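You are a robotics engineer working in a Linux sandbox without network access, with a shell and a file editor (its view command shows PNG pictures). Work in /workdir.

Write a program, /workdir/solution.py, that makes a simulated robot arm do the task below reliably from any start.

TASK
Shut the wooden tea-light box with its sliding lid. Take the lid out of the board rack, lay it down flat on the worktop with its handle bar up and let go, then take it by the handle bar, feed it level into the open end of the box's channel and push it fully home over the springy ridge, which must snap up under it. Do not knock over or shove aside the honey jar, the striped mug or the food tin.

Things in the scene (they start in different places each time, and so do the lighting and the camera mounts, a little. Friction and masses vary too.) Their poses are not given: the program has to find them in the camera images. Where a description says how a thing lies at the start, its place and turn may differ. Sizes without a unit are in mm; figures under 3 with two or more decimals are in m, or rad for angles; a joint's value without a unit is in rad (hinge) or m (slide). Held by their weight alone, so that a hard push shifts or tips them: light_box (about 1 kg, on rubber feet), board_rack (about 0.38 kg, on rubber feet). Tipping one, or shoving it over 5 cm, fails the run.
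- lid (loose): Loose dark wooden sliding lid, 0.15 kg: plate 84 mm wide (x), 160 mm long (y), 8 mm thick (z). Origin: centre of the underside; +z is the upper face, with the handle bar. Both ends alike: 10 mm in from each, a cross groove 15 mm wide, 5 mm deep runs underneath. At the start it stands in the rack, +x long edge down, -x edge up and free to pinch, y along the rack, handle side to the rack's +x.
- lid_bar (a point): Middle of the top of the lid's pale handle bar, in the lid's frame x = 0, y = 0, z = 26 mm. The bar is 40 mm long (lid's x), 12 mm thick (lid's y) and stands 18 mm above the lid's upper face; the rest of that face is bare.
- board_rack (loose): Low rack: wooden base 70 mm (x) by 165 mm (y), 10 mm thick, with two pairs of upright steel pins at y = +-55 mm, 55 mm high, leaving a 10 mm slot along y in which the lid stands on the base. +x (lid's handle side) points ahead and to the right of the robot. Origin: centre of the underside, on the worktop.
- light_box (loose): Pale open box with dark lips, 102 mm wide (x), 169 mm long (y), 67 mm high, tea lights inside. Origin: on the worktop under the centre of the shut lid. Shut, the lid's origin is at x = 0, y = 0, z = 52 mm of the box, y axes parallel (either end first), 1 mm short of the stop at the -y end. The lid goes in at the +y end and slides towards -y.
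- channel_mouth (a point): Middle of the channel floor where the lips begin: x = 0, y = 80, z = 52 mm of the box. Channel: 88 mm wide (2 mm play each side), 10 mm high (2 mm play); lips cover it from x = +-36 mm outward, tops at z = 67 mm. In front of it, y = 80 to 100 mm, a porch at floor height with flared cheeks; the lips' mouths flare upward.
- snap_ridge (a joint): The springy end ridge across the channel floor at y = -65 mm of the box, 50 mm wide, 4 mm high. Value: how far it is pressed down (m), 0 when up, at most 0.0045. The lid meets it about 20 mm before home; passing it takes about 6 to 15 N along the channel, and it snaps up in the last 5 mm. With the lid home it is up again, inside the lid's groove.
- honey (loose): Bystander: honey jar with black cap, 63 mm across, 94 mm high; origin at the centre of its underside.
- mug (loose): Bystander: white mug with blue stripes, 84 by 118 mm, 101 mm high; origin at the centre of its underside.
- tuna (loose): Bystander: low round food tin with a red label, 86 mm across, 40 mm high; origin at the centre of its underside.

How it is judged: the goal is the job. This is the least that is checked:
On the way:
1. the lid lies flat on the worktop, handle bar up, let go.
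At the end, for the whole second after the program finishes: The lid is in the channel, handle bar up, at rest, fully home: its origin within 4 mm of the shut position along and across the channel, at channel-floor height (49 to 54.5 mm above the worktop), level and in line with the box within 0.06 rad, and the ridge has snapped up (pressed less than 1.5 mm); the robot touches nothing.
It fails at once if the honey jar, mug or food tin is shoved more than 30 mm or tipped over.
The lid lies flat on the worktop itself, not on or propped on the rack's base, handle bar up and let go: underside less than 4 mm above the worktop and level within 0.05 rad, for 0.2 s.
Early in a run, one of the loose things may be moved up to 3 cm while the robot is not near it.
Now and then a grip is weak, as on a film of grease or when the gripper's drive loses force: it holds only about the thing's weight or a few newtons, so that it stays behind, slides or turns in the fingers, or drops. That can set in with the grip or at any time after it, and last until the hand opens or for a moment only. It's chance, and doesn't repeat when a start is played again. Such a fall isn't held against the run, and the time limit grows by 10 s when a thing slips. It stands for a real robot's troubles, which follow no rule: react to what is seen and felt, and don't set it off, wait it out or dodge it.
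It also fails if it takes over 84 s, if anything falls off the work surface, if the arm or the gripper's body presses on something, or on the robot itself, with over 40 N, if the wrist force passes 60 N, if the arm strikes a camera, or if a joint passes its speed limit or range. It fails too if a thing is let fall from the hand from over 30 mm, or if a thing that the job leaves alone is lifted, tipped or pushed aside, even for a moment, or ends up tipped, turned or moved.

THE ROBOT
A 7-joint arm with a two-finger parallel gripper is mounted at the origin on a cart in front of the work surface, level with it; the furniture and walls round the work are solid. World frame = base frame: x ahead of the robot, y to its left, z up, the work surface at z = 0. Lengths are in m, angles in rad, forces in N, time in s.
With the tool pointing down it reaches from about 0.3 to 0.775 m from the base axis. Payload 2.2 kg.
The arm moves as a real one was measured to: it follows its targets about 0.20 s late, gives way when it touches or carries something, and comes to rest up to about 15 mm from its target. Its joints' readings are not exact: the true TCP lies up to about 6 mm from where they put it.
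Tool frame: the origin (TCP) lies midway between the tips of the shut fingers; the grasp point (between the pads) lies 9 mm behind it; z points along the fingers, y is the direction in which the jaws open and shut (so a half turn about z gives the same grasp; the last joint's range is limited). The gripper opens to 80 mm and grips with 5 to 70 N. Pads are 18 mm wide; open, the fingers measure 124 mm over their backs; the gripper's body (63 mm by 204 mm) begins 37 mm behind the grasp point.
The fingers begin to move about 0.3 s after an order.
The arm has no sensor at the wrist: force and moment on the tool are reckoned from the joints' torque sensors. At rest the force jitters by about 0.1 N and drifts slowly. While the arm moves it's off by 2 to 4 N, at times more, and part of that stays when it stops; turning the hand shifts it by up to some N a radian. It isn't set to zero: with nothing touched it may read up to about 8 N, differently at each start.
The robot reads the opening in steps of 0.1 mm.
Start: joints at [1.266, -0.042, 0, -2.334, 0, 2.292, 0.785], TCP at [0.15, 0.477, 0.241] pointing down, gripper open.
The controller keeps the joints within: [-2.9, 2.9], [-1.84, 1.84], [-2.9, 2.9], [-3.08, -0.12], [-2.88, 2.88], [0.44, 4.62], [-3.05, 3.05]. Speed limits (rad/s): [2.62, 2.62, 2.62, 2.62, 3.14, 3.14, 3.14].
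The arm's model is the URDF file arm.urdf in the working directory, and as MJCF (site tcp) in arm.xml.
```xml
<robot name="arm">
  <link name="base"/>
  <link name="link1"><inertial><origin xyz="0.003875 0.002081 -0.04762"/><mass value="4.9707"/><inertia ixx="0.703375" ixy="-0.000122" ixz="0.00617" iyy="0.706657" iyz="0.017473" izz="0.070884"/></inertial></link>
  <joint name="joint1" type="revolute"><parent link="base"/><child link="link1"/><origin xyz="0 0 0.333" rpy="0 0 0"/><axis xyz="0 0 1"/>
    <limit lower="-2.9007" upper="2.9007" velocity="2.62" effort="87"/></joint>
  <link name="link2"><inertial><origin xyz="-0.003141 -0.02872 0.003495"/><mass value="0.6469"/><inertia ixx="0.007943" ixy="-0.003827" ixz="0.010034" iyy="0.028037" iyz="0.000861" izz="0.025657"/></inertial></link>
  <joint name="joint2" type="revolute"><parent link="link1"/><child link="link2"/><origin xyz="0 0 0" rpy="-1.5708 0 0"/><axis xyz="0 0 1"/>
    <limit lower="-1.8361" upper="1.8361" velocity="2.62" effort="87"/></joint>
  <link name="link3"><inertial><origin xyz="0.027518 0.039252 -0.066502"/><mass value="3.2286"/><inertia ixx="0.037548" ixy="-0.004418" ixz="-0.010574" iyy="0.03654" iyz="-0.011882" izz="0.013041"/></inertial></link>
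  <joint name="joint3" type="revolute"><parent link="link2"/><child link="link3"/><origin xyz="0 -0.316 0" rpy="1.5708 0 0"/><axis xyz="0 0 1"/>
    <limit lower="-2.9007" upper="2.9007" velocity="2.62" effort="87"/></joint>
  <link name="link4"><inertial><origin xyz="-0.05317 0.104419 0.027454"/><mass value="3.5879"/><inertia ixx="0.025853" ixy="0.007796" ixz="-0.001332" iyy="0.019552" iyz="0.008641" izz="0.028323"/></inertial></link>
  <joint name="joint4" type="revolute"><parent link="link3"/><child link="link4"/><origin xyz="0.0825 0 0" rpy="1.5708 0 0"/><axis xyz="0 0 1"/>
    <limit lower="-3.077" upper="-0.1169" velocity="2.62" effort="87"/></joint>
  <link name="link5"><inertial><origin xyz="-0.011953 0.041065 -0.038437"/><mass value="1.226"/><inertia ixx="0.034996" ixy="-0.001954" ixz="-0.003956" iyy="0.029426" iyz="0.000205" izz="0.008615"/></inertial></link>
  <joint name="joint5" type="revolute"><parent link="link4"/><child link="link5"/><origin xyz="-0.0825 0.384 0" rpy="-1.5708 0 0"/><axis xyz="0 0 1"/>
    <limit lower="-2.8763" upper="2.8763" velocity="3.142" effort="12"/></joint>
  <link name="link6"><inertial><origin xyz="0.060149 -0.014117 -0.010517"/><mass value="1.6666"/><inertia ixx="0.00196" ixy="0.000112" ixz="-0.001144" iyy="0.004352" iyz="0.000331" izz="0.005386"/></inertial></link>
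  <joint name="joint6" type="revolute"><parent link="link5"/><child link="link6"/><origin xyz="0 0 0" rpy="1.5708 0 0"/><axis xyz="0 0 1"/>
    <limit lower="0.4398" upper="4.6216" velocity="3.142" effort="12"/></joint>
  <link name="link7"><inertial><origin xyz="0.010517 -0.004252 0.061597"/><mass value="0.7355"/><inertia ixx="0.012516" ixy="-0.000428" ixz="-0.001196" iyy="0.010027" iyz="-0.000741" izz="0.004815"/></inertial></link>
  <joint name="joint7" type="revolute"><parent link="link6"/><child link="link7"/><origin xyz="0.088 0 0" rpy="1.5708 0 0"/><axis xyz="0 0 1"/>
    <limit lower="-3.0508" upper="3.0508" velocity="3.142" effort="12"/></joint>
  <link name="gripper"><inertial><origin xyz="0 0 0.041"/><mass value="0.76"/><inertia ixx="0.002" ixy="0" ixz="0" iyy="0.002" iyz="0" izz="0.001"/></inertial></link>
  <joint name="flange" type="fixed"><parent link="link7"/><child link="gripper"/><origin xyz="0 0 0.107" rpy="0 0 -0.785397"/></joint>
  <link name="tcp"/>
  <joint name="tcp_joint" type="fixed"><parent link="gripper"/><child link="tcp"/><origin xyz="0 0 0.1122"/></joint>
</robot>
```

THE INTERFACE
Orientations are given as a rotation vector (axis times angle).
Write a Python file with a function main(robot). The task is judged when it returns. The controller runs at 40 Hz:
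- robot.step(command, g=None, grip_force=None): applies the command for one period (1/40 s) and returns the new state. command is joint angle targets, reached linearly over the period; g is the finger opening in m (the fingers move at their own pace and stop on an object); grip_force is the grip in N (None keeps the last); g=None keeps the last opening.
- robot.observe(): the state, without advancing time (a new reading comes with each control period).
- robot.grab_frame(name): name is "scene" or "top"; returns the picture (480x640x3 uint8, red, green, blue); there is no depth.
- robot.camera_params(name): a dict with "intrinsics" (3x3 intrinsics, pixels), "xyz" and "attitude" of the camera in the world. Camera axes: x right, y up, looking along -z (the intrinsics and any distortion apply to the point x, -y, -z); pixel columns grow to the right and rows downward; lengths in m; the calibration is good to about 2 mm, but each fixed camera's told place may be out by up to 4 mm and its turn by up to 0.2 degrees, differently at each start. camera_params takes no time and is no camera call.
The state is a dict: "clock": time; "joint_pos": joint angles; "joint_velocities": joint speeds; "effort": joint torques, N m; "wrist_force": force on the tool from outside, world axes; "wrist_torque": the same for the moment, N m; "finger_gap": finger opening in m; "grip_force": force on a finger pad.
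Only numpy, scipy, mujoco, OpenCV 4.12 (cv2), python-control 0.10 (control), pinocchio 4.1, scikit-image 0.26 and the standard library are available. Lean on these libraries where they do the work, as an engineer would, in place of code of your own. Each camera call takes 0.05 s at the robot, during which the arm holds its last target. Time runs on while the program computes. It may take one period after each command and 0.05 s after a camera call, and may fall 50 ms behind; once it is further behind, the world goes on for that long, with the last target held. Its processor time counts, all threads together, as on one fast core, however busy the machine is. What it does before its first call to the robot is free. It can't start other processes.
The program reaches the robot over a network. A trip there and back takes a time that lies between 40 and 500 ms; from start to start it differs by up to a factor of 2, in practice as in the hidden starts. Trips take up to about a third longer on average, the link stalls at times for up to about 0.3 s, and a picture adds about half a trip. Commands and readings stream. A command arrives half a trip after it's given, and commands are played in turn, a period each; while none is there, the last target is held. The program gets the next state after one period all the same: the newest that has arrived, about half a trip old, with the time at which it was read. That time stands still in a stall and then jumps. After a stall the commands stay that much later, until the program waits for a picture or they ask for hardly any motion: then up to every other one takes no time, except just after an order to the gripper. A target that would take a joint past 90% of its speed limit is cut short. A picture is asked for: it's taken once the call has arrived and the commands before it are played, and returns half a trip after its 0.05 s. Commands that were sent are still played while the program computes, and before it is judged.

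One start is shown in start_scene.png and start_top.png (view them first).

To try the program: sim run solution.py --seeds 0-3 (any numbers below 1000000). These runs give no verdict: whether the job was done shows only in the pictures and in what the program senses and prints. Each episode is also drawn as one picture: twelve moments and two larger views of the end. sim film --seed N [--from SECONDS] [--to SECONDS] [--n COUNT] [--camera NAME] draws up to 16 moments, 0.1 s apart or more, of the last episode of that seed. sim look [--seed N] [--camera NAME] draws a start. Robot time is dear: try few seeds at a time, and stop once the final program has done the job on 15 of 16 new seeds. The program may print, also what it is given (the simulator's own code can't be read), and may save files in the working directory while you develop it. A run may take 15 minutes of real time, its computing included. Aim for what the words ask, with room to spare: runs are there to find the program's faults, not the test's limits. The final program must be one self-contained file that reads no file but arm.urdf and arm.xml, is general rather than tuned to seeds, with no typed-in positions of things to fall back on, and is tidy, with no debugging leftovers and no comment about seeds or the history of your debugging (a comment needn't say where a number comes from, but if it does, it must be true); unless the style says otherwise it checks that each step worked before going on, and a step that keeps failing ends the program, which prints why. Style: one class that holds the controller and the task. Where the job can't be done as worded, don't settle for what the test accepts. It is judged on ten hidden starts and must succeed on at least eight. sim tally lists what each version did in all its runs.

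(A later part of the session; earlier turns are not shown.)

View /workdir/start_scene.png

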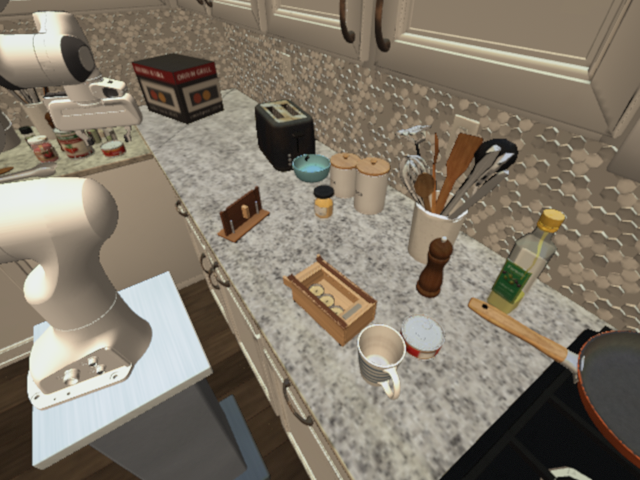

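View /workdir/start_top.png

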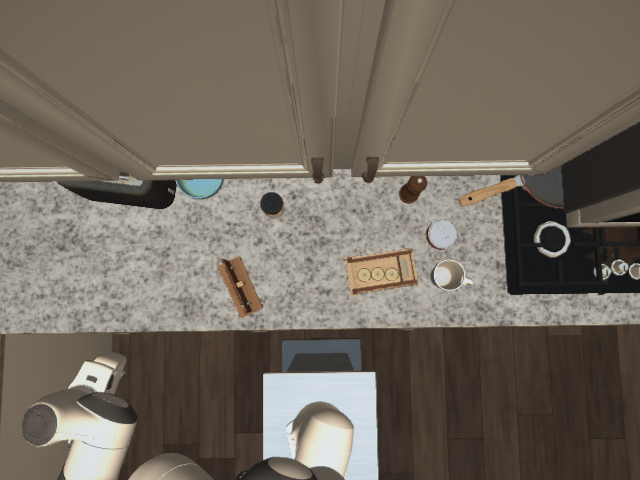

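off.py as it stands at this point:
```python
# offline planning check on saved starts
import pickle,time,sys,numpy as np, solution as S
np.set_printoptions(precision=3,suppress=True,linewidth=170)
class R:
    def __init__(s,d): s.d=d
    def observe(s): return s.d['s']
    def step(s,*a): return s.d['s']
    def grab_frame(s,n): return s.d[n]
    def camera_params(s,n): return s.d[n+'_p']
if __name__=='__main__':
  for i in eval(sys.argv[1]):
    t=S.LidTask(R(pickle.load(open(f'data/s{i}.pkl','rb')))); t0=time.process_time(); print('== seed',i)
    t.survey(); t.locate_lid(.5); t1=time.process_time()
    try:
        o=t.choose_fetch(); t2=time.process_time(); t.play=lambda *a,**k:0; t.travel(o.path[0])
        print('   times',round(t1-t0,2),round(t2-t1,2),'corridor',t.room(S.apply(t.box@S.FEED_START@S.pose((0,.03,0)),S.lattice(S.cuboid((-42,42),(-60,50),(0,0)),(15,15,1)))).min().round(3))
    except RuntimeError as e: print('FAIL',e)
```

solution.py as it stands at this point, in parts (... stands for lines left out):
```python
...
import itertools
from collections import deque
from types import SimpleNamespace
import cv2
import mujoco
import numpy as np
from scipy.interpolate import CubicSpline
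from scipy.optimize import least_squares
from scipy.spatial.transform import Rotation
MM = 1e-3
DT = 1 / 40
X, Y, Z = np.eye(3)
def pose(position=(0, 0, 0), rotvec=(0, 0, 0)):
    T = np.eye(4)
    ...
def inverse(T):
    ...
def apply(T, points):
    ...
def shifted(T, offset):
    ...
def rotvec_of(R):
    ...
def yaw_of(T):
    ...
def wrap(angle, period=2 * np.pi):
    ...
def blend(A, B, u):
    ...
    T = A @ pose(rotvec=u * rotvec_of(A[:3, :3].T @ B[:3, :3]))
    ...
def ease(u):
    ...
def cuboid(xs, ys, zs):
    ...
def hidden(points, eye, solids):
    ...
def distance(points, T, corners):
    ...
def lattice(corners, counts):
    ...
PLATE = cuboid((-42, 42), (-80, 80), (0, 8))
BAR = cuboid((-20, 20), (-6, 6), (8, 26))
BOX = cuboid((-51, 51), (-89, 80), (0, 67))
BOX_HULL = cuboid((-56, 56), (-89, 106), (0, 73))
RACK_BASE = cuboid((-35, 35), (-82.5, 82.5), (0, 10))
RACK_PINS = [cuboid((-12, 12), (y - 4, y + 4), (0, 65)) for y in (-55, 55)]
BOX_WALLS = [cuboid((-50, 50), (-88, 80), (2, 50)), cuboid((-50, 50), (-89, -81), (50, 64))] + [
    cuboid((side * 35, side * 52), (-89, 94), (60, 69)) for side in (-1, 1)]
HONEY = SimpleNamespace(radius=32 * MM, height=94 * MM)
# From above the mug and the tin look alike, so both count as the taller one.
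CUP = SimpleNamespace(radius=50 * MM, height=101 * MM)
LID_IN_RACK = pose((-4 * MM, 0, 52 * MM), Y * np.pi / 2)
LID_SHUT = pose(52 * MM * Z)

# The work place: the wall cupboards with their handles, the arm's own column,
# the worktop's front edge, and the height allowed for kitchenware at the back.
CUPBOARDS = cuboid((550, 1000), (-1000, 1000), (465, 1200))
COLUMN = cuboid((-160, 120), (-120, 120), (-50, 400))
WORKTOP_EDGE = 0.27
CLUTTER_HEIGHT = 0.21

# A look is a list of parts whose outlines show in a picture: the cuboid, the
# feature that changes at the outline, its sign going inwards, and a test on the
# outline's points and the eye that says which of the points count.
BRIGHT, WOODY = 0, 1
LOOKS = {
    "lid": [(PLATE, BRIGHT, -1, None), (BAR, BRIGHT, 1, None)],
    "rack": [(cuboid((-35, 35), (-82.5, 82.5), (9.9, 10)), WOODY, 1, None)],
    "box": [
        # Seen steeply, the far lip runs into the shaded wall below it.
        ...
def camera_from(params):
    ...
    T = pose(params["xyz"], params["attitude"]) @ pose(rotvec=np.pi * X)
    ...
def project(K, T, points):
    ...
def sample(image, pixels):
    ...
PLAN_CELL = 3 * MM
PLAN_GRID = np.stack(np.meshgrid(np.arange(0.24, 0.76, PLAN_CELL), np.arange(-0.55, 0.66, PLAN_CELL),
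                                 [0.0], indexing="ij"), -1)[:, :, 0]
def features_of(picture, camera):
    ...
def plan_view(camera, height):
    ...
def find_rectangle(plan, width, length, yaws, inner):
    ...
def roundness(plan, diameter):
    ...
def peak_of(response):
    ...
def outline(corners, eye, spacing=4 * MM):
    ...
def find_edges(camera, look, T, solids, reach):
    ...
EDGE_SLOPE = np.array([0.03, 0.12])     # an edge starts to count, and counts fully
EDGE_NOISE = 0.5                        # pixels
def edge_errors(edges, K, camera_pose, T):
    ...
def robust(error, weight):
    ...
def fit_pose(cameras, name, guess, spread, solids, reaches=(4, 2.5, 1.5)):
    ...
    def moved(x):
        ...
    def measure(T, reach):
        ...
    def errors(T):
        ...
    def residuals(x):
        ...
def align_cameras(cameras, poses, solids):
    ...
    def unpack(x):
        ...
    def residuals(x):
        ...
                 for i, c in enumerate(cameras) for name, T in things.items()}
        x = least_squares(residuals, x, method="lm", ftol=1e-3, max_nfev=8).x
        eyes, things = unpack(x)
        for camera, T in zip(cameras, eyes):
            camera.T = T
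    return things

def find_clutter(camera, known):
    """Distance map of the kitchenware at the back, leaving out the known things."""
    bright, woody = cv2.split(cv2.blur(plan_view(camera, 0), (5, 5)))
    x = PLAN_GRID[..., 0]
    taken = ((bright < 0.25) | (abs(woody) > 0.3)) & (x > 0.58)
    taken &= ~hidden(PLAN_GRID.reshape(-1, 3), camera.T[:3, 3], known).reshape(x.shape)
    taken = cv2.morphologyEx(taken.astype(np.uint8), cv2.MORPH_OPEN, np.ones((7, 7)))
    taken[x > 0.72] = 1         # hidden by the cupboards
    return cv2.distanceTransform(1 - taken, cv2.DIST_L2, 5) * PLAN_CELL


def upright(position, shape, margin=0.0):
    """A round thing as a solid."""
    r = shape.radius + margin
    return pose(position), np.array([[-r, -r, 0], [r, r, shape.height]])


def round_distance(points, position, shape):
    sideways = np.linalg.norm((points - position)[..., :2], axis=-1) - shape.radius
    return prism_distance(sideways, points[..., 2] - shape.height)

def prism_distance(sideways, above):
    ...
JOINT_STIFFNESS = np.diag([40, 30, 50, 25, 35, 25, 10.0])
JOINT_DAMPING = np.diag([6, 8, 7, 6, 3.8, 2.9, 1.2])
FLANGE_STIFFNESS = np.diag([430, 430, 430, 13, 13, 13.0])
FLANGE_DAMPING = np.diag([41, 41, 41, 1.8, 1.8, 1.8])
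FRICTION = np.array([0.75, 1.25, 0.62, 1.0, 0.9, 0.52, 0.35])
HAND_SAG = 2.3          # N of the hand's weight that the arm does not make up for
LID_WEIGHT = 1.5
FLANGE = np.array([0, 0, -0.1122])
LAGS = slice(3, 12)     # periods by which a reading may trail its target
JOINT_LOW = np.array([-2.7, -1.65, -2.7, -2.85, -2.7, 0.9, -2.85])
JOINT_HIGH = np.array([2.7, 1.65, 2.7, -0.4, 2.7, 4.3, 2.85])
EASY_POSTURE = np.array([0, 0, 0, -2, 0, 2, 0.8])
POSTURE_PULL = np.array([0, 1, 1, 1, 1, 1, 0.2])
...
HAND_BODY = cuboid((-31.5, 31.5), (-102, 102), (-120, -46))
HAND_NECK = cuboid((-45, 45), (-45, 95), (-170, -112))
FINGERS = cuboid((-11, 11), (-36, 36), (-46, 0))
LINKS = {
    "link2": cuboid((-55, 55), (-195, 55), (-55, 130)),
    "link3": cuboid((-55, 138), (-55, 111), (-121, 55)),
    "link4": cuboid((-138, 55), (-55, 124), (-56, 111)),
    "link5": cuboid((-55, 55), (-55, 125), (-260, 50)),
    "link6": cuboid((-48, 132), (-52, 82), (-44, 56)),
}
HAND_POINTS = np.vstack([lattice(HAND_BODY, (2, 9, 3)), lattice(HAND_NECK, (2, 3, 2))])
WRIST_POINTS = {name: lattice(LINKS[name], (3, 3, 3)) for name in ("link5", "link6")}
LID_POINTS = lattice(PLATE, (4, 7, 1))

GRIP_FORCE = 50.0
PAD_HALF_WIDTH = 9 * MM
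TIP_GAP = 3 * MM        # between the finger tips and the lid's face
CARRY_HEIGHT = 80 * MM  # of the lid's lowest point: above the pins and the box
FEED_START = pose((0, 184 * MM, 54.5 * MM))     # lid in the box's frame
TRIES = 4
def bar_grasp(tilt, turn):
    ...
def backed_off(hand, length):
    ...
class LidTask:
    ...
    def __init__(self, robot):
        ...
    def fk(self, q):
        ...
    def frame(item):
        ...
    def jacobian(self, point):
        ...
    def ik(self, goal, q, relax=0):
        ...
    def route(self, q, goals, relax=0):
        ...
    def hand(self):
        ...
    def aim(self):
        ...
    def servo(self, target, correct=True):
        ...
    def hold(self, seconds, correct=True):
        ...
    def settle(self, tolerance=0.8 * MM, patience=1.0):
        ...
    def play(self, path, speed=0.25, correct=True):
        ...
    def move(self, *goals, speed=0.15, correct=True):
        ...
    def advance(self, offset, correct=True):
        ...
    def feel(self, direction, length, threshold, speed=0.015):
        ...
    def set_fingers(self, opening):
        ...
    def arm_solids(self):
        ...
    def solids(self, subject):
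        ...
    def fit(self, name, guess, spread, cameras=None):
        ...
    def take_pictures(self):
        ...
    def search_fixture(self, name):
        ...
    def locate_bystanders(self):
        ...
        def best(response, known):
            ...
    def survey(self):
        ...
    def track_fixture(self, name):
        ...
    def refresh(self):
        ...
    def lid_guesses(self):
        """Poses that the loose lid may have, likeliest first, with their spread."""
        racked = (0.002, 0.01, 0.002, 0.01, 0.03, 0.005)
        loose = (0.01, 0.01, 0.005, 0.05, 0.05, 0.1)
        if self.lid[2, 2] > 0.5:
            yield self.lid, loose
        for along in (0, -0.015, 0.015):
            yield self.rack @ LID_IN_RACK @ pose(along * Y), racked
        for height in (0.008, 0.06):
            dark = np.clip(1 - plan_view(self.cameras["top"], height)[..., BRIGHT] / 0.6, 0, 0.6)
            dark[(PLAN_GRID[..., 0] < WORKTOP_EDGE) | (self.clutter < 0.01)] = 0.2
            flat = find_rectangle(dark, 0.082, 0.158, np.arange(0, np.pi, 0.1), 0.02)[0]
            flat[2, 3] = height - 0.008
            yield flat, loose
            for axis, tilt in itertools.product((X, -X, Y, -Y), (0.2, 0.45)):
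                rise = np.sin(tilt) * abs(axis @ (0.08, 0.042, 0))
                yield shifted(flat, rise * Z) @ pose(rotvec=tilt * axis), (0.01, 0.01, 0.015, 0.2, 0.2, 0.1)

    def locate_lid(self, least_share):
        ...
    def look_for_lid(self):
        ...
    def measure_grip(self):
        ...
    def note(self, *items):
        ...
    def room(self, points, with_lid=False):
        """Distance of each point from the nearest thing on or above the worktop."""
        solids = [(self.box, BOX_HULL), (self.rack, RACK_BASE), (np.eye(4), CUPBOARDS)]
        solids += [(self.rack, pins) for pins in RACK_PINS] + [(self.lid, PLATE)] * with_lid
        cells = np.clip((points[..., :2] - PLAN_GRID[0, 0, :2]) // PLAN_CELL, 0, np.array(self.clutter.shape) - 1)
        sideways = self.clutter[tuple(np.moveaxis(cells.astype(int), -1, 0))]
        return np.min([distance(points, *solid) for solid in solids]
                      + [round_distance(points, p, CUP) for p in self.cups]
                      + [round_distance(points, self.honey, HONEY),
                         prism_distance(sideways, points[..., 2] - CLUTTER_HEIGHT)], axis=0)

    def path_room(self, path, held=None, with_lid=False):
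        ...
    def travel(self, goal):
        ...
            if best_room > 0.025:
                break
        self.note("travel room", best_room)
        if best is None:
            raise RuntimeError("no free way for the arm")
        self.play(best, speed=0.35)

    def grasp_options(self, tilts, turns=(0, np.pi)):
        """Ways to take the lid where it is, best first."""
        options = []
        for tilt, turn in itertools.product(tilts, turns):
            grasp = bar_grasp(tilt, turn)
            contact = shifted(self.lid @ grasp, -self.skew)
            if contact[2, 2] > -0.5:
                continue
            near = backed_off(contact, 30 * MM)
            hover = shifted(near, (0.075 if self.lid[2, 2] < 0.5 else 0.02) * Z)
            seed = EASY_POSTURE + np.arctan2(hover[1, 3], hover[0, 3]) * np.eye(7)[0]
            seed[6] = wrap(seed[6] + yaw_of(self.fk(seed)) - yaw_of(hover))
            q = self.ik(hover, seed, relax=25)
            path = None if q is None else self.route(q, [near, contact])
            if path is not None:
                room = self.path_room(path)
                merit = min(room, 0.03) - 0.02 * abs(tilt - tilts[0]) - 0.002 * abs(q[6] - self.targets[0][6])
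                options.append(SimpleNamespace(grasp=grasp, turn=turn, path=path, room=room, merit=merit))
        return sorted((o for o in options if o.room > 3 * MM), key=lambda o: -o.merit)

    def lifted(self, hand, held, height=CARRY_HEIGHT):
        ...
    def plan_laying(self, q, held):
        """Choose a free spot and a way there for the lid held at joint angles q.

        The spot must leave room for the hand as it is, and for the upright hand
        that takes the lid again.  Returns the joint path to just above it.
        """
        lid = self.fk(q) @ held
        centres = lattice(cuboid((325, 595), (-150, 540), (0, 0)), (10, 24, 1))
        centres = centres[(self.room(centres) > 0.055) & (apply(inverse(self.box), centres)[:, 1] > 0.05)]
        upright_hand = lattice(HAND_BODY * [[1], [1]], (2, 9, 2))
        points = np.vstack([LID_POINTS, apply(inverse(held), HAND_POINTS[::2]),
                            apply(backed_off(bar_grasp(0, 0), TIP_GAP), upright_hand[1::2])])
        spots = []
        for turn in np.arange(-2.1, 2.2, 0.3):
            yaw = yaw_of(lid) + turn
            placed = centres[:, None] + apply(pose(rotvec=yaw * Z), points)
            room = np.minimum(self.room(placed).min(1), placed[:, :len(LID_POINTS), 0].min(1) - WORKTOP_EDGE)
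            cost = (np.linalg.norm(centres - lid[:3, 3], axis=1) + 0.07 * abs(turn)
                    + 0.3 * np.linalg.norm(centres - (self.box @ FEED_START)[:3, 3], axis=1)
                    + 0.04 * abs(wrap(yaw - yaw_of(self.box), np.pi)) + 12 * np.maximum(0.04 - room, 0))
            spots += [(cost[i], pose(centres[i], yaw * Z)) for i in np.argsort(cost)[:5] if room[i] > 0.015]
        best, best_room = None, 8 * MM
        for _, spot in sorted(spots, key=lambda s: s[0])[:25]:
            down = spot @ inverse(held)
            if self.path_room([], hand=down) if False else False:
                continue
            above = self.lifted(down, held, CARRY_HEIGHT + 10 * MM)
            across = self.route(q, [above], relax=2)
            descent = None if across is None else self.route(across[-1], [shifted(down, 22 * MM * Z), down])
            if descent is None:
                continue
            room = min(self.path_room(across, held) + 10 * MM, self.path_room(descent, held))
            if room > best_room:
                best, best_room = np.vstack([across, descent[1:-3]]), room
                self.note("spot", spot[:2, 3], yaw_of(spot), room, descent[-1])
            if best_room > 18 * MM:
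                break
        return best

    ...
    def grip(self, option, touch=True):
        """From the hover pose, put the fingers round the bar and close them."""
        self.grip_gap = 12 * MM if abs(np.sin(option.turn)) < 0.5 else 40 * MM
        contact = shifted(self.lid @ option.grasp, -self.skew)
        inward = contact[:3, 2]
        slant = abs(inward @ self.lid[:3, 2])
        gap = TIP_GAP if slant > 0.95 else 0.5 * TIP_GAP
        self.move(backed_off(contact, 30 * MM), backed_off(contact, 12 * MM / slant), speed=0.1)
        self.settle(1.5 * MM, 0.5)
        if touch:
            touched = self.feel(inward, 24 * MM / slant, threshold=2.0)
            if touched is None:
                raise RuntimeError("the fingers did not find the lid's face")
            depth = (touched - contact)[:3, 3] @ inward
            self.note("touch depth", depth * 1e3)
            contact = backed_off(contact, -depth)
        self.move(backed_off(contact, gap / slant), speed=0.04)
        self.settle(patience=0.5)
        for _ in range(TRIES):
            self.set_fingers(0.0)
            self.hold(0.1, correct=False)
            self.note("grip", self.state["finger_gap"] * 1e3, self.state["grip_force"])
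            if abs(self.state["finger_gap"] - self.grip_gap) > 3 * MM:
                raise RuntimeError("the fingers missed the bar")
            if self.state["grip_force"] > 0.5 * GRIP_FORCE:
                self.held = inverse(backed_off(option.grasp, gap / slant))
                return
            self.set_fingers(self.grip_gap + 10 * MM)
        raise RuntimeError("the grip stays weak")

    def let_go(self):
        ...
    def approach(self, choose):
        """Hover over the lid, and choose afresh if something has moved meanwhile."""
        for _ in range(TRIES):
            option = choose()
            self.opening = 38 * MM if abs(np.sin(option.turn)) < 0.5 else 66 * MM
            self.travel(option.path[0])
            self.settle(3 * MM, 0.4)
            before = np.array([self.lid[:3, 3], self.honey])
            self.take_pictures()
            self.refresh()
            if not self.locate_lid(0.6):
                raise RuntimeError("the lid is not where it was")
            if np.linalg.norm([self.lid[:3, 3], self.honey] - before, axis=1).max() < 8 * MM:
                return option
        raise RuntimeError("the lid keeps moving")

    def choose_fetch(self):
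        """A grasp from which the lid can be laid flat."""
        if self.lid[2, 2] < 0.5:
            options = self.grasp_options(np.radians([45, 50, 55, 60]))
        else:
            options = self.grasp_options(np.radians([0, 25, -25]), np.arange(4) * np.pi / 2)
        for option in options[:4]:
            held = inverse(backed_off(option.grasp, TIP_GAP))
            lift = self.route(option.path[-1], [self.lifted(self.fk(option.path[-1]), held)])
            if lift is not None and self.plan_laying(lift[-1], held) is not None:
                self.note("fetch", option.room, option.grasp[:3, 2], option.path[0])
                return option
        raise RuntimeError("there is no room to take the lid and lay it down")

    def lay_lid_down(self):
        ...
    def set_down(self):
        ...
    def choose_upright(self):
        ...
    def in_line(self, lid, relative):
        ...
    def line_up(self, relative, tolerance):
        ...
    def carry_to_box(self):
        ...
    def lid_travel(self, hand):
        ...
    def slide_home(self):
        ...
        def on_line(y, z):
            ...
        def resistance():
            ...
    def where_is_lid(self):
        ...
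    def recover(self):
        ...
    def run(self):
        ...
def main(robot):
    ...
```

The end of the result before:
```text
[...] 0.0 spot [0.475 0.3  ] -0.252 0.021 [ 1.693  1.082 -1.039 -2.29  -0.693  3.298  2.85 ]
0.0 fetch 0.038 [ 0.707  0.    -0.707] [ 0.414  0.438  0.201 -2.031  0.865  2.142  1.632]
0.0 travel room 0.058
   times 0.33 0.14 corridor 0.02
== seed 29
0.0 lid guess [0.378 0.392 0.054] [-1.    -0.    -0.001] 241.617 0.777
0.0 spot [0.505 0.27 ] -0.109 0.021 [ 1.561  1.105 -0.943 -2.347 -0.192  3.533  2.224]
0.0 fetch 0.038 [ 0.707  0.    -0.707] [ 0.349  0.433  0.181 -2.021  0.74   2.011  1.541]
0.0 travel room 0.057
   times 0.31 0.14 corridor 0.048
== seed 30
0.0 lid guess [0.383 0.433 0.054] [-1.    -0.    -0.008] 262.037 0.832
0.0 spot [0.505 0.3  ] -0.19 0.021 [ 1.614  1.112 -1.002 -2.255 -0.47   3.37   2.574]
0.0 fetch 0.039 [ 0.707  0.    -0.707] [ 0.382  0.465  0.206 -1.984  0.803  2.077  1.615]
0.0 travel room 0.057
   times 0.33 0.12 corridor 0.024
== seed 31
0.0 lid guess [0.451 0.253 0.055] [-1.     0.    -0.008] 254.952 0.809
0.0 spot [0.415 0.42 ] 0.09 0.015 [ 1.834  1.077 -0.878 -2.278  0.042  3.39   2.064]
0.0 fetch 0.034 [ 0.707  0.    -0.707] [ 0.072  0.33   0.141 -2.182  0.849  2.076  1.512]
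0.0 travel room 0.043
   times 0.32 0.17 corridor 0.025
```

```bash
cd /workdir; cat > dbg.py <<'E'
from off import *
import cv2
from solution import *
ims=[]
for i in (1,2,25,18):
    d=pickle.load(open(f'data/s{i}.pkl','rb')); t=S.LidTask(R(d)); t.survey(); t.locate_lid(.5)
    top=t.cameras['top']; im=sample(d['top'],project(top.K,top.T,PLAN_GRID)).copy(); im[t.clutter==0,0]=255
    im=cv2.resize(im,None,fx=2,fy=2)
    for tilt in (45,50,55,60,65):
        h=t.lid@bar_grasp(np.radians(tilt),0); P=apply(h,HAND_POINTS); r=t.room(P); k=r.argmin(); 
        o=t.grasp_options(np.radians([tilt])); print(i,tilt,r.min().round(3),P[k],HAND_POINTS[k],t.honey,[round(x.room,3) for x in o])
    for p in list(P)+[t.honey]+list(apply(t.box@FEED_START,LID_POINTS)): cv2.circle(im,((p[1::-1]-PLAN_GRID[0,0,1::-1])/PLAN_CELL*2).astype(int),1,(0,0,255),-1)
    ims.append(im[::-1,::-1])
P,log,pics=pickle.load(open('data/e1.pkl','rb')); row=[]
for n,k in (('top',1),('scene',1),('top',5),('scene',5)):
    c=camera_from(P[n]); t.state=pics[k]['s']; im=cv2.resize(pics[k][n],None,fx=2,fy=2)
    for T,cb in t.arm_solids():
        for p in project(c.K,c.T,apply(T,outline(cb,apply(inverse(T),c.T[:3,3]))[0])): cv2.circle(im,(2*p+1).astype(int),1,(255,0,0),-1)
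    row.append(im[300:900,400:804] if n=='top' else im[0:600,300:704])
cv2.imwrite('pics/z.png',np.vstack([np.hstack(ims[:2]),np.hstack(ims[2:]),np.hstack(row)])[...,::-1])
E
python dbg.py
```

View /workdir/pics/z.png

```text
0.0 lid guess [0.476 0.201 0.054] [-1.     0.001 -0.006] 260.259 0.824
1 45 -0.0 [0.593 0.161 0.058] [-0.032  0.102 -0.046] [0.624 0.164 0.   ] []
1 50 -0.0 [0.592 0.162 0.062] [-0.032  0.102 -0.046] [0.624 0.164 0.   ] []
1 55 -0.0 [0.592 0.163 0.066] [-0.032  0.102 -0.046] [0.624 0.164 0.   ] []
1 60 0.0 [0.592 0.164 0.07 ] [-0.032  0.102 -0.046] [0.624 0.164 0.   ] []
1 65 0.001 [0.591 0.166 0.074] [-0.032  0.102 -0.046] [0.624 0.164 0.   ] []
0.0 lid guess [0.502 0.403 0.052] [-1.     0.002 -0.002] 248.746 0.808
2 45 0.0 [0.691 0.37  0.134] [-0.045  0.095 -0.17 ] [0.6   0.185 0.   ] []
2 50 0.0 [0.685 0.375 0.147] [-0.045  0.095 -0.17 ] [0.6   0.185 0.   ] []
2 55 0.0 [0.678 0.38  0.158] [-0.045  0.095 -0.17 ] [0.6   0.185 0.   ] []
2 60 0.006 [0.671 0.387 0.169] [-0.045  0.095 -0.17 ] [0.6   0.185 0.   ] [np.float64(0.009)]
2 65 0.012 [0.662 0.394 0.179] [-0.045  0.095 -0.17 ] [0.6   0.185 0.   ] [np.float64(0.015), np.float64(0.003)]
0.0 lid guess [0.505 0.384 0.054] [-1.     0.    -0.003] 252.587 0.825
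25 45 0.0 [0.695 0.354 0.136] [-0.045  0.095 -0.17 ] [0.615 0.119 0.   ] []
25 50 0.0 [0.689 0.359 0.148] [-0.045  0.095 -0.17 ] [0.615 0.119 0.   ] []
25 55 0.0 [0.682 0.364 0.16 ] [-0.045  0.095 -0.17 ] [0.615 0.119 0.   ] []
25 60 0.0 [0.674 0.37  0.171] [-0.045  0.095 -0.17 ] [0.615 0.119 0.   ] [np.float64(0.003)]
25 65 0.0 [0.665 0.377 0.181] [-0.045  0.095 -0.17 ] [0.615 0.119 0.   ] [np.float64(0.012)]
0.0 lid guess [0.414 0.407 0.053] [-1.     0.001 -0.006] 254.483 0.808
18 45 0.037 [0.392 0.355 0.101] [ 0.032 -0.051 -0.046] [0.627 0.149 0.   ] [np.float64(0.037), np.float64(0.037)]
18 50 0.037 [0.389 0.358 0.101] [ 0.032 -0.051 -0.046] [0.627 0.149 0.   ] [np.float64(0.037), np.float64(0.037)]
18 55 0.036 [0.386 0.361 0.101] [ 0.032 -0.051 -0.046] [0.627 0.149 0.   ] [np.float64(0.036), np.float64(0.036)]
18 60 0.035 [0.383 0.364 0.1  ] [ 0.032 -0.051 -0.046] [0.627 0.149 0.   ] [np.float64(0.035), np.float64(0.035)]
18 65 0.035 [0.38  0.368 0.1  ] [ 0.032 -0.051 -0.046] [0.627 0.149 0.   ] [np.float64(0.035), np.float64(0.035)]
```

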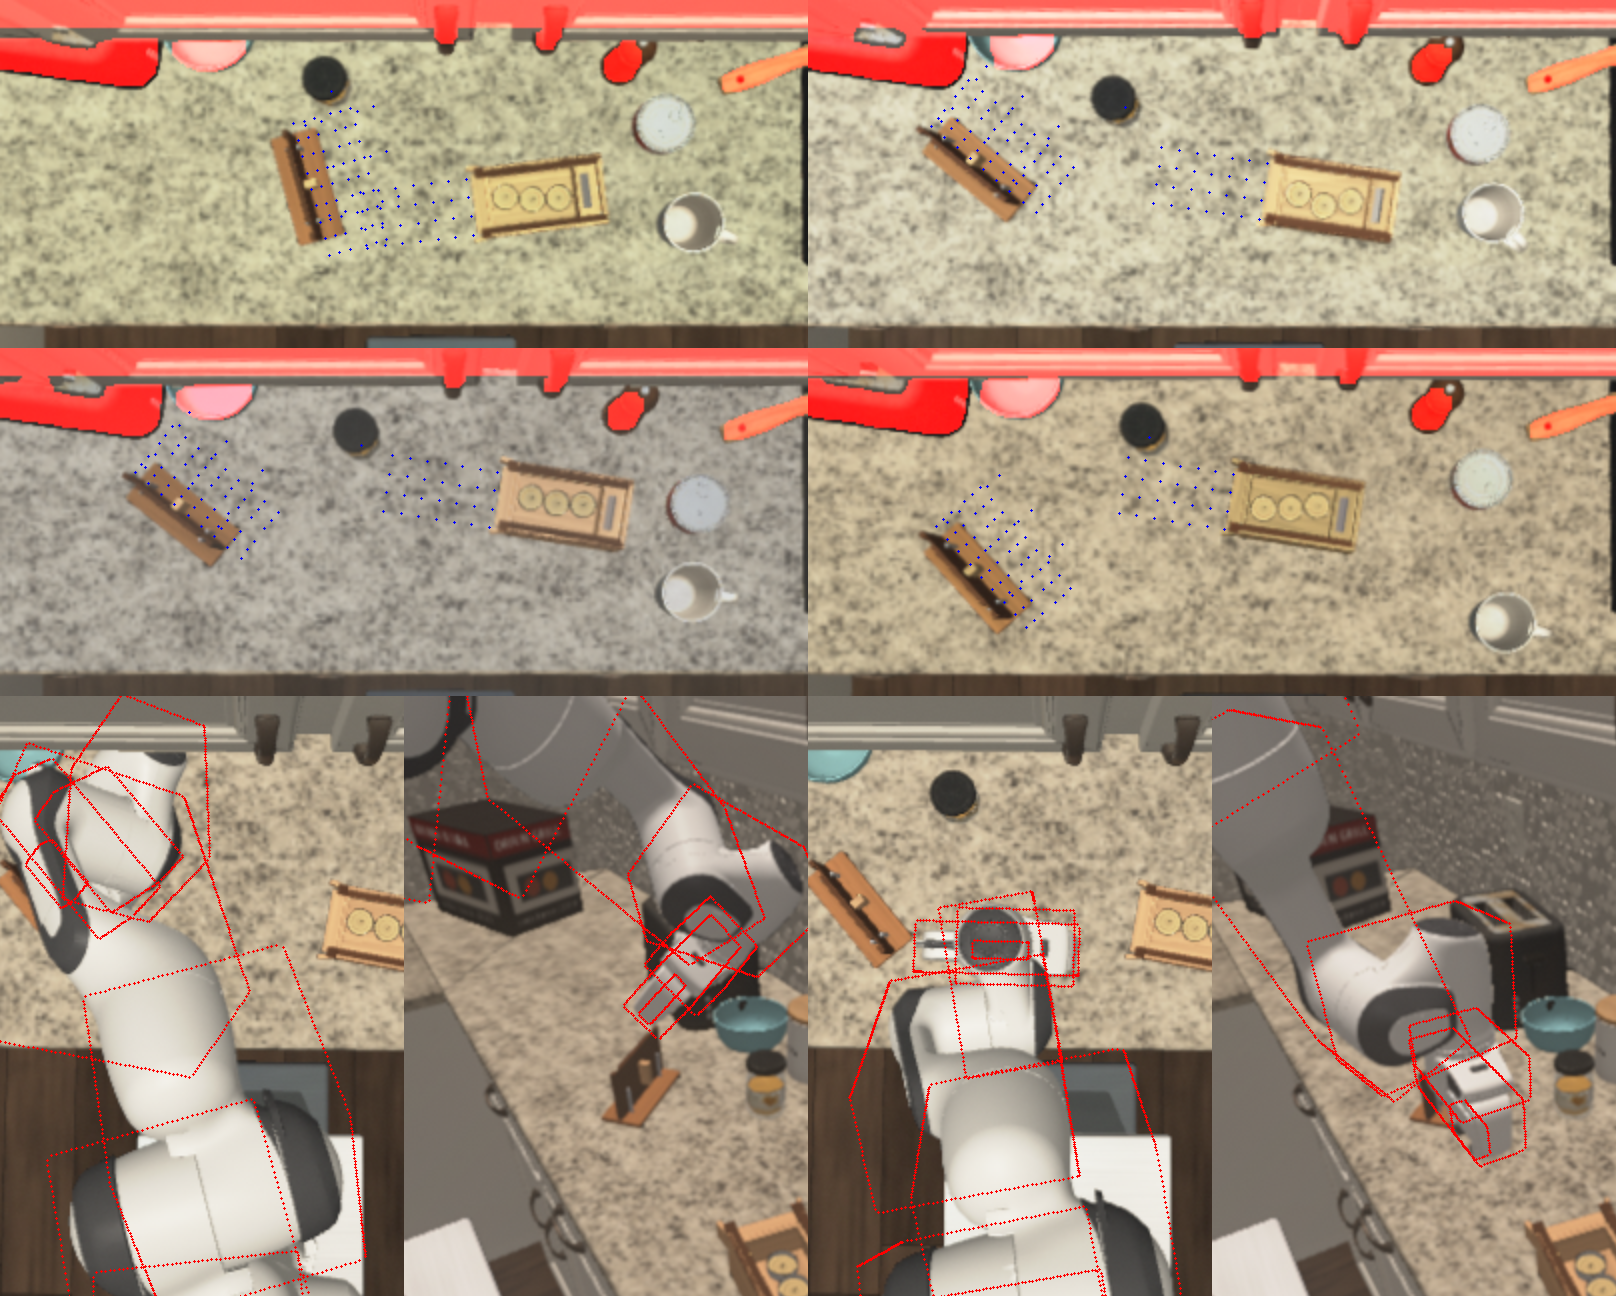

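```bash
cd /workdir; cat head.py body.py > solution.py; rm head.py body.py; python - <<'E'
s=open('solution.py').read()
def rep(a,b,n=1):
    global s
    assert s.count(a)>=1,a
    s=s.replace(a,b)
rep("CLUTTER_HEIGHT = 0.21","CLUTTER_HEIGHTS = (0.21, 0.10)")
rep("and the height allowed for kitchenware at the back.","and the heights allowed for dark and for coloured\n# kitchenware at the back.")
a=s.index('def find_clutter'); b=s.index('def upright(')
s=s[:a]+'''def find_clutter(camera, known):
    """Distance maps of the dark and the coloured kitchenware at the back.

    The known things are left out; the strip behind the cupboards counts as dark.
    """
    bright, woody = cv2.split(cv2.blur(plan_view(camera, 0), (5, 5)))
    x = PLAN_GRID[..., 0]
    back = (x > 0.58) & ~hidden(PLAN_GRID.reshape(-1, 3), camera.T[:3, 3], known).reshape(x.shape)
    maps = []
    for taken in (bright < 0.25) & back | (x > 0.72), (abs(woody) > 0.3) & back:
        taken = cv2.morphologyEx(taken.astype(np.uint8), cv2.MORPH_OPEN, np.ones((7, 7)))
        maps.append(cv2.distanceTransform(1 - taken, cv2.DIST_L2, 5) * PLAN_CELL)
    return maps


'''+s[b:]
rep("(self.clutter < 0.01)","(self.clutter[0] < 0.01)")
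rep('''np.array(self.clutter.shape) - 1)
        sideways = self.clutter[tuple(np.moveaxis(cells.astype(int), -1, 0))]
''','''np.array(PLAN_GRID.shape[:2]) - 1)
        cells = tuple(np.moveaxis(cells.astype(int), -1, 0))
''')
rep('''                      + [round_distance(points, self.honey, HONEY),
                         prism_distance(sideways, points[..., 2] - CLUTTER_HEIGHT)], axis=0)''','''                      + [round_distance(points, self.honey, HONEY)]
                      + [prism_distance(sideways[cells], points[..., 2] - height)
                         for sideways, height in zip(self.clutter, CLUTTER_HEIGHTS)], axis=0)''')
rep('''HAND_POINTS = np.vstack([lattice(HAND_BODY, (2, 9, 3)), lattice(HAND_NECK, (2, 3, 2))])''','''HAND_FACE = lattice(cuboid((-26, 26), (-102, 102), (-46, -46)), (2, 9, 1))      # the body tapers to this
HAND_POINTS = np.vstack([HAND_FACE, lattice(cuboid((-31.5, 31.5), (-102, 102), (-120, -70)), (2, 7, 3)),
                         lattice(HAND_NECK, (2, 3, 2))])''')
rep('''        upright_hand = lattice(HAND_BODY * [[1], [1]], (2, 9, 2))
        points = np.vstack([LID_POINTS, apply(inverse(held), HAND_POINTS[::2]),
                            apply(backed_off(bar_grasp(0, 0), TIP_GAP), upright_hand[1::2])])''','''        points = np.vstack([LID_POINTS, apply(inverse(held), HAND_POINTS[::2]),
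                            apply(backed_off(bar_grasp(0, 0), TIP_GAP), HAND_FACE)])''')
rep('''            if self.path_room([], hand=down) if False else False:
                continue
''','')
rep('''    def grasp_options(self, tilts, turns=(0, np.pi)):
        """Ways to take the lid where it is, best first."""''','''    def grasp_options(self, tilts, turns=(0, np.pi), sidesteps=(0.0,)):
        """Ways to take the lid where it is, best first.

        With a sidestep the hand keeps off-centre, away from a neighbour, and
        the closing fingers draw the lid across.
        """''')
rep('''        for tilt, turn in itertools.product(tilts, turns):
            grasp = bar_grasp(tilt, turn)
            contact = shifted(self.lid @ grasp, -self.skew)
''','''        for tilt, turn, sidestep in itertools.product(tilts, turns, sidesteps):
            grasp = bar_grasp(tilt, turn)
            entry = grasp @ pose(sidestep * Y)
            contact = shifted(self.lid @ entry, -self.skew)
''')
rep('''                merit = min(room, 0.03) - 0.02 * abs(tilt - tilts[0]) - 0.002 * abs(q[6] - self.targets[0][6])
                options.append(SimpleNamespace(grasp=grasp, turn=turn, path=path, room=room, merit=merit))''','''                merit = (min(room, 0.022) - 0.02 * abs(tilt - tilts[0]) - 0.5 * abs(sidestep)
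                         - 0.0005 * abs(q[6] - self.targets[0][6]))
                span = 12 * MM if abs(np.sin(turn)) < 0.5 else 40 * MM
                options.append(SimpleNamespace(grasp=grasp, entry=entry, path=path, room=room, merit=merit,
                                               span=span, opening=span + 26 * MM + abs(sidestep)))''')
rep('''        self.grip_gap = 12 * MM if abs(np.sin(option.turn)) < 0.5 else 40 * MM
        contact = shifted(self.lid @ option.grasp, -self.skew)''','''        self.grip_gap = option.span
        contact = shifted(self.lid @ option.entry, -self.skew)''')
rep("38 * MM if abs(np.sin(option.turn)) < 0.5 else 66 * MM","option.opening")
rep("self.grasp_options(np.radians([45, 50, 55, 60]))","self.grasp_options(np.radians([45, 51, 57, 62]), sidesteps=(0, -10 * MM, 10 * MM))")
rep("for option in options[:4]","for option in options[:6]")
open('solution.py','w').write(s)
E
OMP_NUM_THREADS=1 python off.py "[0,1,2,5,19,22,25]"
cat > dev.py <<'E'
import sys; sys.path.insert(0,'/workdir')
import pickle, numpy as np, solution as S, traceback
def main(robot):
    log=[];pics=[];box={}
    class W:
        observe=staticmethod(robot.observe); camera_params=staticmethod(robot.camera_params)
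        def step(s,c,g=None,f=None):
            st=robot.step(c,g,f); t=box['t']; log.append((c,t.targets[0],st,t.push.copy(),t.trim)); return st
        def grab_frame(s,n):
            im=robot.grab_frame(n); t=box['t']; pics.append((n,im,robot.observe(),dict(box=t.box,rack=t.rack,lid=t.lid,held=t.held,cam=t.cameras[n].T,K=t.cameras[n].K,skew=t.skew,honey=t.honey,cups=t.cups))); return im
    t=box['t']=S.LidTask(W()); key='%.5f'%robot.camera_params('scene')['xyz'][0]; print('KEY',key)
    try: t.run()
    except Exception: print(traceback.format_exc())
    finally: pickle.dump((log,pics),open(f'data/r{key}.pkl','wb'))
E
cat > go.sh <<'E'
#!/bin/bash
sim run ${2:-dev.py} --seeds $1 > o.txt; cat o.txt
python - <<'P'
import re,os
for s,k in re.findall(r'seed (\d+):(?:(?!seed \d+:).)*?KEY (\S+)',open('o.txt').read(),re.S):
    if os.path.exists(f'data/r{k}.pkl'): os.rename(f'data/r{k}.pkl',f'data/run{s}.pkl')
P
E
chmod +x go.sh; ./go.sh 0
```

```text
== seed 0
0.0 lid guess [0.464 0.294 0.053] [-1.     0.003 -0.005] 266.931 0.853
0.0 spot [0.475 0.09 ] 0.324 0.02 [-0.112  0.868  0.196 -2.577 -0.154  4.285  0.538]
0.0 fetch 0.033 [ 0.777  0.    -0.629] [ 0.167  0.429  0.159 -1.997  0.646  2.043  1.568]
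0.0 travel room 0.028
   times 0.35 0.26 corridor 0.048
== seed 1
0.0 lid guess [0.476 0.201 0.054] [-1.     0.001 -0.006] 260.259 0.824
0.0 spot [0.445 0.36 ] -0.105 0.017 [ 1.792  1.08  -0.924 -2.318 -0.045  3.326  2.236]
0.0 spot [0.415 0.36 ] -0.105 0.018 [ 1.883  1.072 -0.94  -2.382 -0.051  3.323  2.292]
0.0 fetch 0.009 [ 0.707  0.    -0.707] [-0.013  0.275  0.115 -2.266  0.928  2.129  1.509]
0.0 travel room 0.037
   times 0.34 0.25 corridor 0.048
== seed 2
0.0 lid guess [0.502 0.403 0.052] [-1.     0.002 -0.002] 248.746 0.808
0.0 spot [0.415 0.48 ] -0.691 0.021 [ 1.299  0.904 -0.28  -1.653 -0.788  2.134  0.006]
0.0 fetch 0.015 [ 0.777  0.    -0.629] [ 0.19   0.726  0.335 -1.55   0.428  1.924 -1.405]
0.0 travel room 0.021
   times 0.34 0.35 corridor 0.048
== seed 5
0.0 lid guess [0.451 0.263 0.054] [-1.    -0.    -0.011] 257.037 0.816
0.0 spot [0.445 0.45 ] -0.176 0.016 [ 1.634  0.96  -0.803 -2.003 -0.725  2.946  2.832]
0.0 fetch 0.021 [ 0.707  0.    -0.707] [ 0.083  0.351  0.151 -2.155  0.834  2.066  1.515]
0.0 travel room 0.043
   times 0.33 0.23 corridor 0.037
== seed 19
0.0 lid guess [0.479 0.227 0.054] [-1.     0.001 -0.004] 265.631 0.843
0.0 spot [0.415 0.33 ] -1.202 0.021 [ 1.12   0.866 -0.188 -1.759 -0.718  1.803  0.272]
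0.0 fetch 0.022 [ 0.883  0.    -0.469] [ 0.092  0.256  0.171 -2.234  0.633  2.323 -1.373]
0.0 travel room 0.024
   times 0.33 0.3 corridor 0.012
== seed 22
0.0 lid guess [0.471 0.195 0.053] [-1.     0.    -0.009] 261.707 0.828
0.0 spot [0.445 0.36 ] 0.018 0.014 [ 1.814  1.17  -0.865 -2.336  0.294  3.502  1.934]
0.0 fetch 0.027 [ 0.777  0.    -0.629] [ 0.016  0.292  0.112 -2.209  0.77   2.133  1.548]
0.0 travel room 0.028
   times 0.34 0.25 corridor 0.048
== seed 25
0.0 lid guess [0.505 0.384 0.054] [-1.     0.    -0.003] 252.587 0.825
0.0 spot [0.445 0.18 ] -0.379 0.02 [ 0.829  0.521 -0.225 -2.43  -2.021  2.342  0.629]
0.0 fetch 0.019 [ 0.839  0.    -0.545] [ 0.215  0.66   0.297 -1.618  0.376  1.979 -1.402]
0.0 travel room 0.014
   times 0.34 0.37 corridor 0.016
seed 0: ran (43.76 s, 2.55 s of it while the program computed)
  peaks (forces smoothed over 0.04 s; joint_speed as a share of its limit): {'wrist_N': 8.54, 'joint_speed': 0.67}
  printed:
    KEY 0.16107
    0.2 lid guess [0.464 0.294 0.053] [-1.     0.003 -0.005] 264.527 0.845
    0.2 lid in box [-57.495 492.78   52.647] 1.576 -0.7
    0.2 s: the lid is leaning
    0.2 spot [0.475 0.09 ] 0.324 0.02 [-0.112  0.868  0.196 -2.577 -0.154  4.285  0.537]
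    0.2 fetch 0.034 [ 0.777  0.    -0.629] [ 0.167  0.429  0.158 -1.998  0.646  2.043  1.568]
    0.2 travel room 0.028
    3.4 lid guess [0.465 0.294 0.052] [-1.     0.003 -0.009] 114.352 0.86
    6.2 touch depth -5.45
    8.2 grip 11.748 50.18
    9.9 in hand [-0.445 -2.396 -1.858] [-0.102 -1.394  0.123] 62.0 0.969
    9.9 spot [0.475 0.06 ] -0.277 0.013 [ 1.255  1.125 -0.825 -2.63   0.108  3.947  1.933]
    9.9 spot [0.475 0.06 ] 0.023 0.02 [ 0.507  0.862 -0.289 -2.598  0.082  4.26   1.107]
    13.7 in hand [-0.174 -2.446  3.229] [-0.174 -0.136 -0.899] 134.0 0.905
    15.2 set down [475.4    57.909   2.013] [0.006 0.004 1.   ]
    17.7 lid guess [ 0.474  0.058 -0.001] [ 0.007 -0.001  1.   ] 201.085 0.89
    17.7 lid in box [ -6.759 262.597  -1.164] 0.007 0.174
    17.7 s: the lid is flat
    17.7 travel room 0.025
    20.0 lid guess [0.473 0.057 0.   ] [-0.003  0.003  1.   ] 117.667 0.898
    22.3 touch depth -1.426
    23.9 grip 11.616 49.802
    26.4 in hand [-0.237 -0.331 -2.643] [ 0.221  0.125 -0.311] 83.763 0.941
    26.4 line up 3.754 [ -0.309 183.3    76.726] [ 0.28   0.12  -0.329]
    28.8 in hand [ 0.077  0.64  -0.61 ] [-0.063  0.647  0.011] 75.967 0.904
    28.8 line up 1.781 [1.70000e-02 1.84746e+02 5.33150e+01] [-0.063  0.692 -0.075]
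    34.7 pushed -4.528 6.289 5.239
    37.3 lid guess [ 0.436 -0.206  0.054] [0.006 0.01  1.   ] 22.789 0.691
    37.3 lid guess [0.458 0.285 0.053] [-1.     0.     0.017] 16.39 0.092
    37.3 lid guess [0.457 0.284 0.053] [-1.     0.     0.013] 14.395 0.08
    37.3 lid guess [0.478 0.301 0.051] [-0.999  0.     0.033] 15.62 0.096
    37.3 lid guess [ 0.468 -0.304 -0.001] [-0.013 -0.016  1.   ] 5.0 0.081
    37.3 lid guess [ 0.477 -0.304  0.016] [0.078 0.205 0.976] 4.025 0.066
    37.3 lid guess [ 0.478 -0.299  0.042] [0.179 0.216 0.96 ] 22.86 0.202
    37.3 lid guess [ 0.472 -0.301  0.013] [-0.033 -0.249  0.968] 3.063 0.044
    37.3 lid guess [ 0.486 -0.311  0.03 ] [ 0.068 -0.33   0.941] 10.333 0.122
    37.3 lid guess [ 0.478 -0.304  0.009] [-0.329  0.046  0.943] 4.159 0.067
    37.3 lid guess [ 0.476 -0.301  0.022] [-0.313  0.082  0.946] 14.054 0.265
    37.3 lid guess [ 0.476 -0.305  0.008] [0.23  0.009 0.973] 3.0 0.051
    37.3 lid guess [ 0.472 -0.306  0.015] [ 0.415 -0.022  0.91 ] 6.394 0.089
    37.3 lid guess [ 0.39  -0.289  0.05 ] [ 0.004 -0.046  0.999] 18.648 0.203
    37.3 lid guess [ 0.399 -0.276  0.066] [-0.03   0.303  0.952] 8.887 0.073
    37.3 lid guess [ 0.407 -0.266  0.088] [0.111 0.524 0.845] 43.554 0.33
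    37.3 lid guess [ 0.402 -0.277  0.067] [ 0.003 -0.205  0.979] 3.143 0.025
    37.3 lid guess [ 0.401 -0.277  0.089] [ 0.13  -0.375  0.918] 3.601 0.032
    37.3 lid guess [ 0.401 -0.277  0.059] [-0.211 -0.072  0.975] 3.097 0.027
    37.3 lid guess [ 0.402 -0.276  0.072] [-0.448  0.026  0.894] 6.708 0.054
    37.3 lid guess [ 0.389 -0.288  0.044] [ 0.134 -0.257  0.957] 23.901 0.263
    37.3 lid guess [ 0.402 -0.273  0.07 ] [0.401 0.038 0.915] 4.996 0.039
    37.3 travel room 0.02
    41.9 lid guess [ 0.435 -0.204  0.051] [-0.003  0.014  1.   ] 70.529 0.685
    41.9 lid guess [0.457 0.285 0.052] [-1.  0.  0.] 20.639 0.065
    41.9 lid guess [0.457 0.285 0.053] [-1.     0.     0.003] 19.803 0.063
    41.9 lid guess [0.477 0.303 0.051] [-1.    -0.    -0.004] 20.956 0.067
    41.9 lid guess [ 0.451 -0.213  0.   ] [-0.001  0.002  1.   ] 1.0 0.016
    41.9 lid guess [ 0.442 -0.228  0.031] [-0.126  0.251  0.96 ] 28.357 0.516
    41.9 lid guess [ 0.434 -0.204  0.052] [-0.001 -0.006  1.   ] 83.917 0.73
    41.9 lid in box [ 0.424 -2.87  51.527] 0.006 -0.021
    41.9 s: the box is shut
seed 0 drawn, picture: /workdir/pics/film_34_0.png
1 run
```

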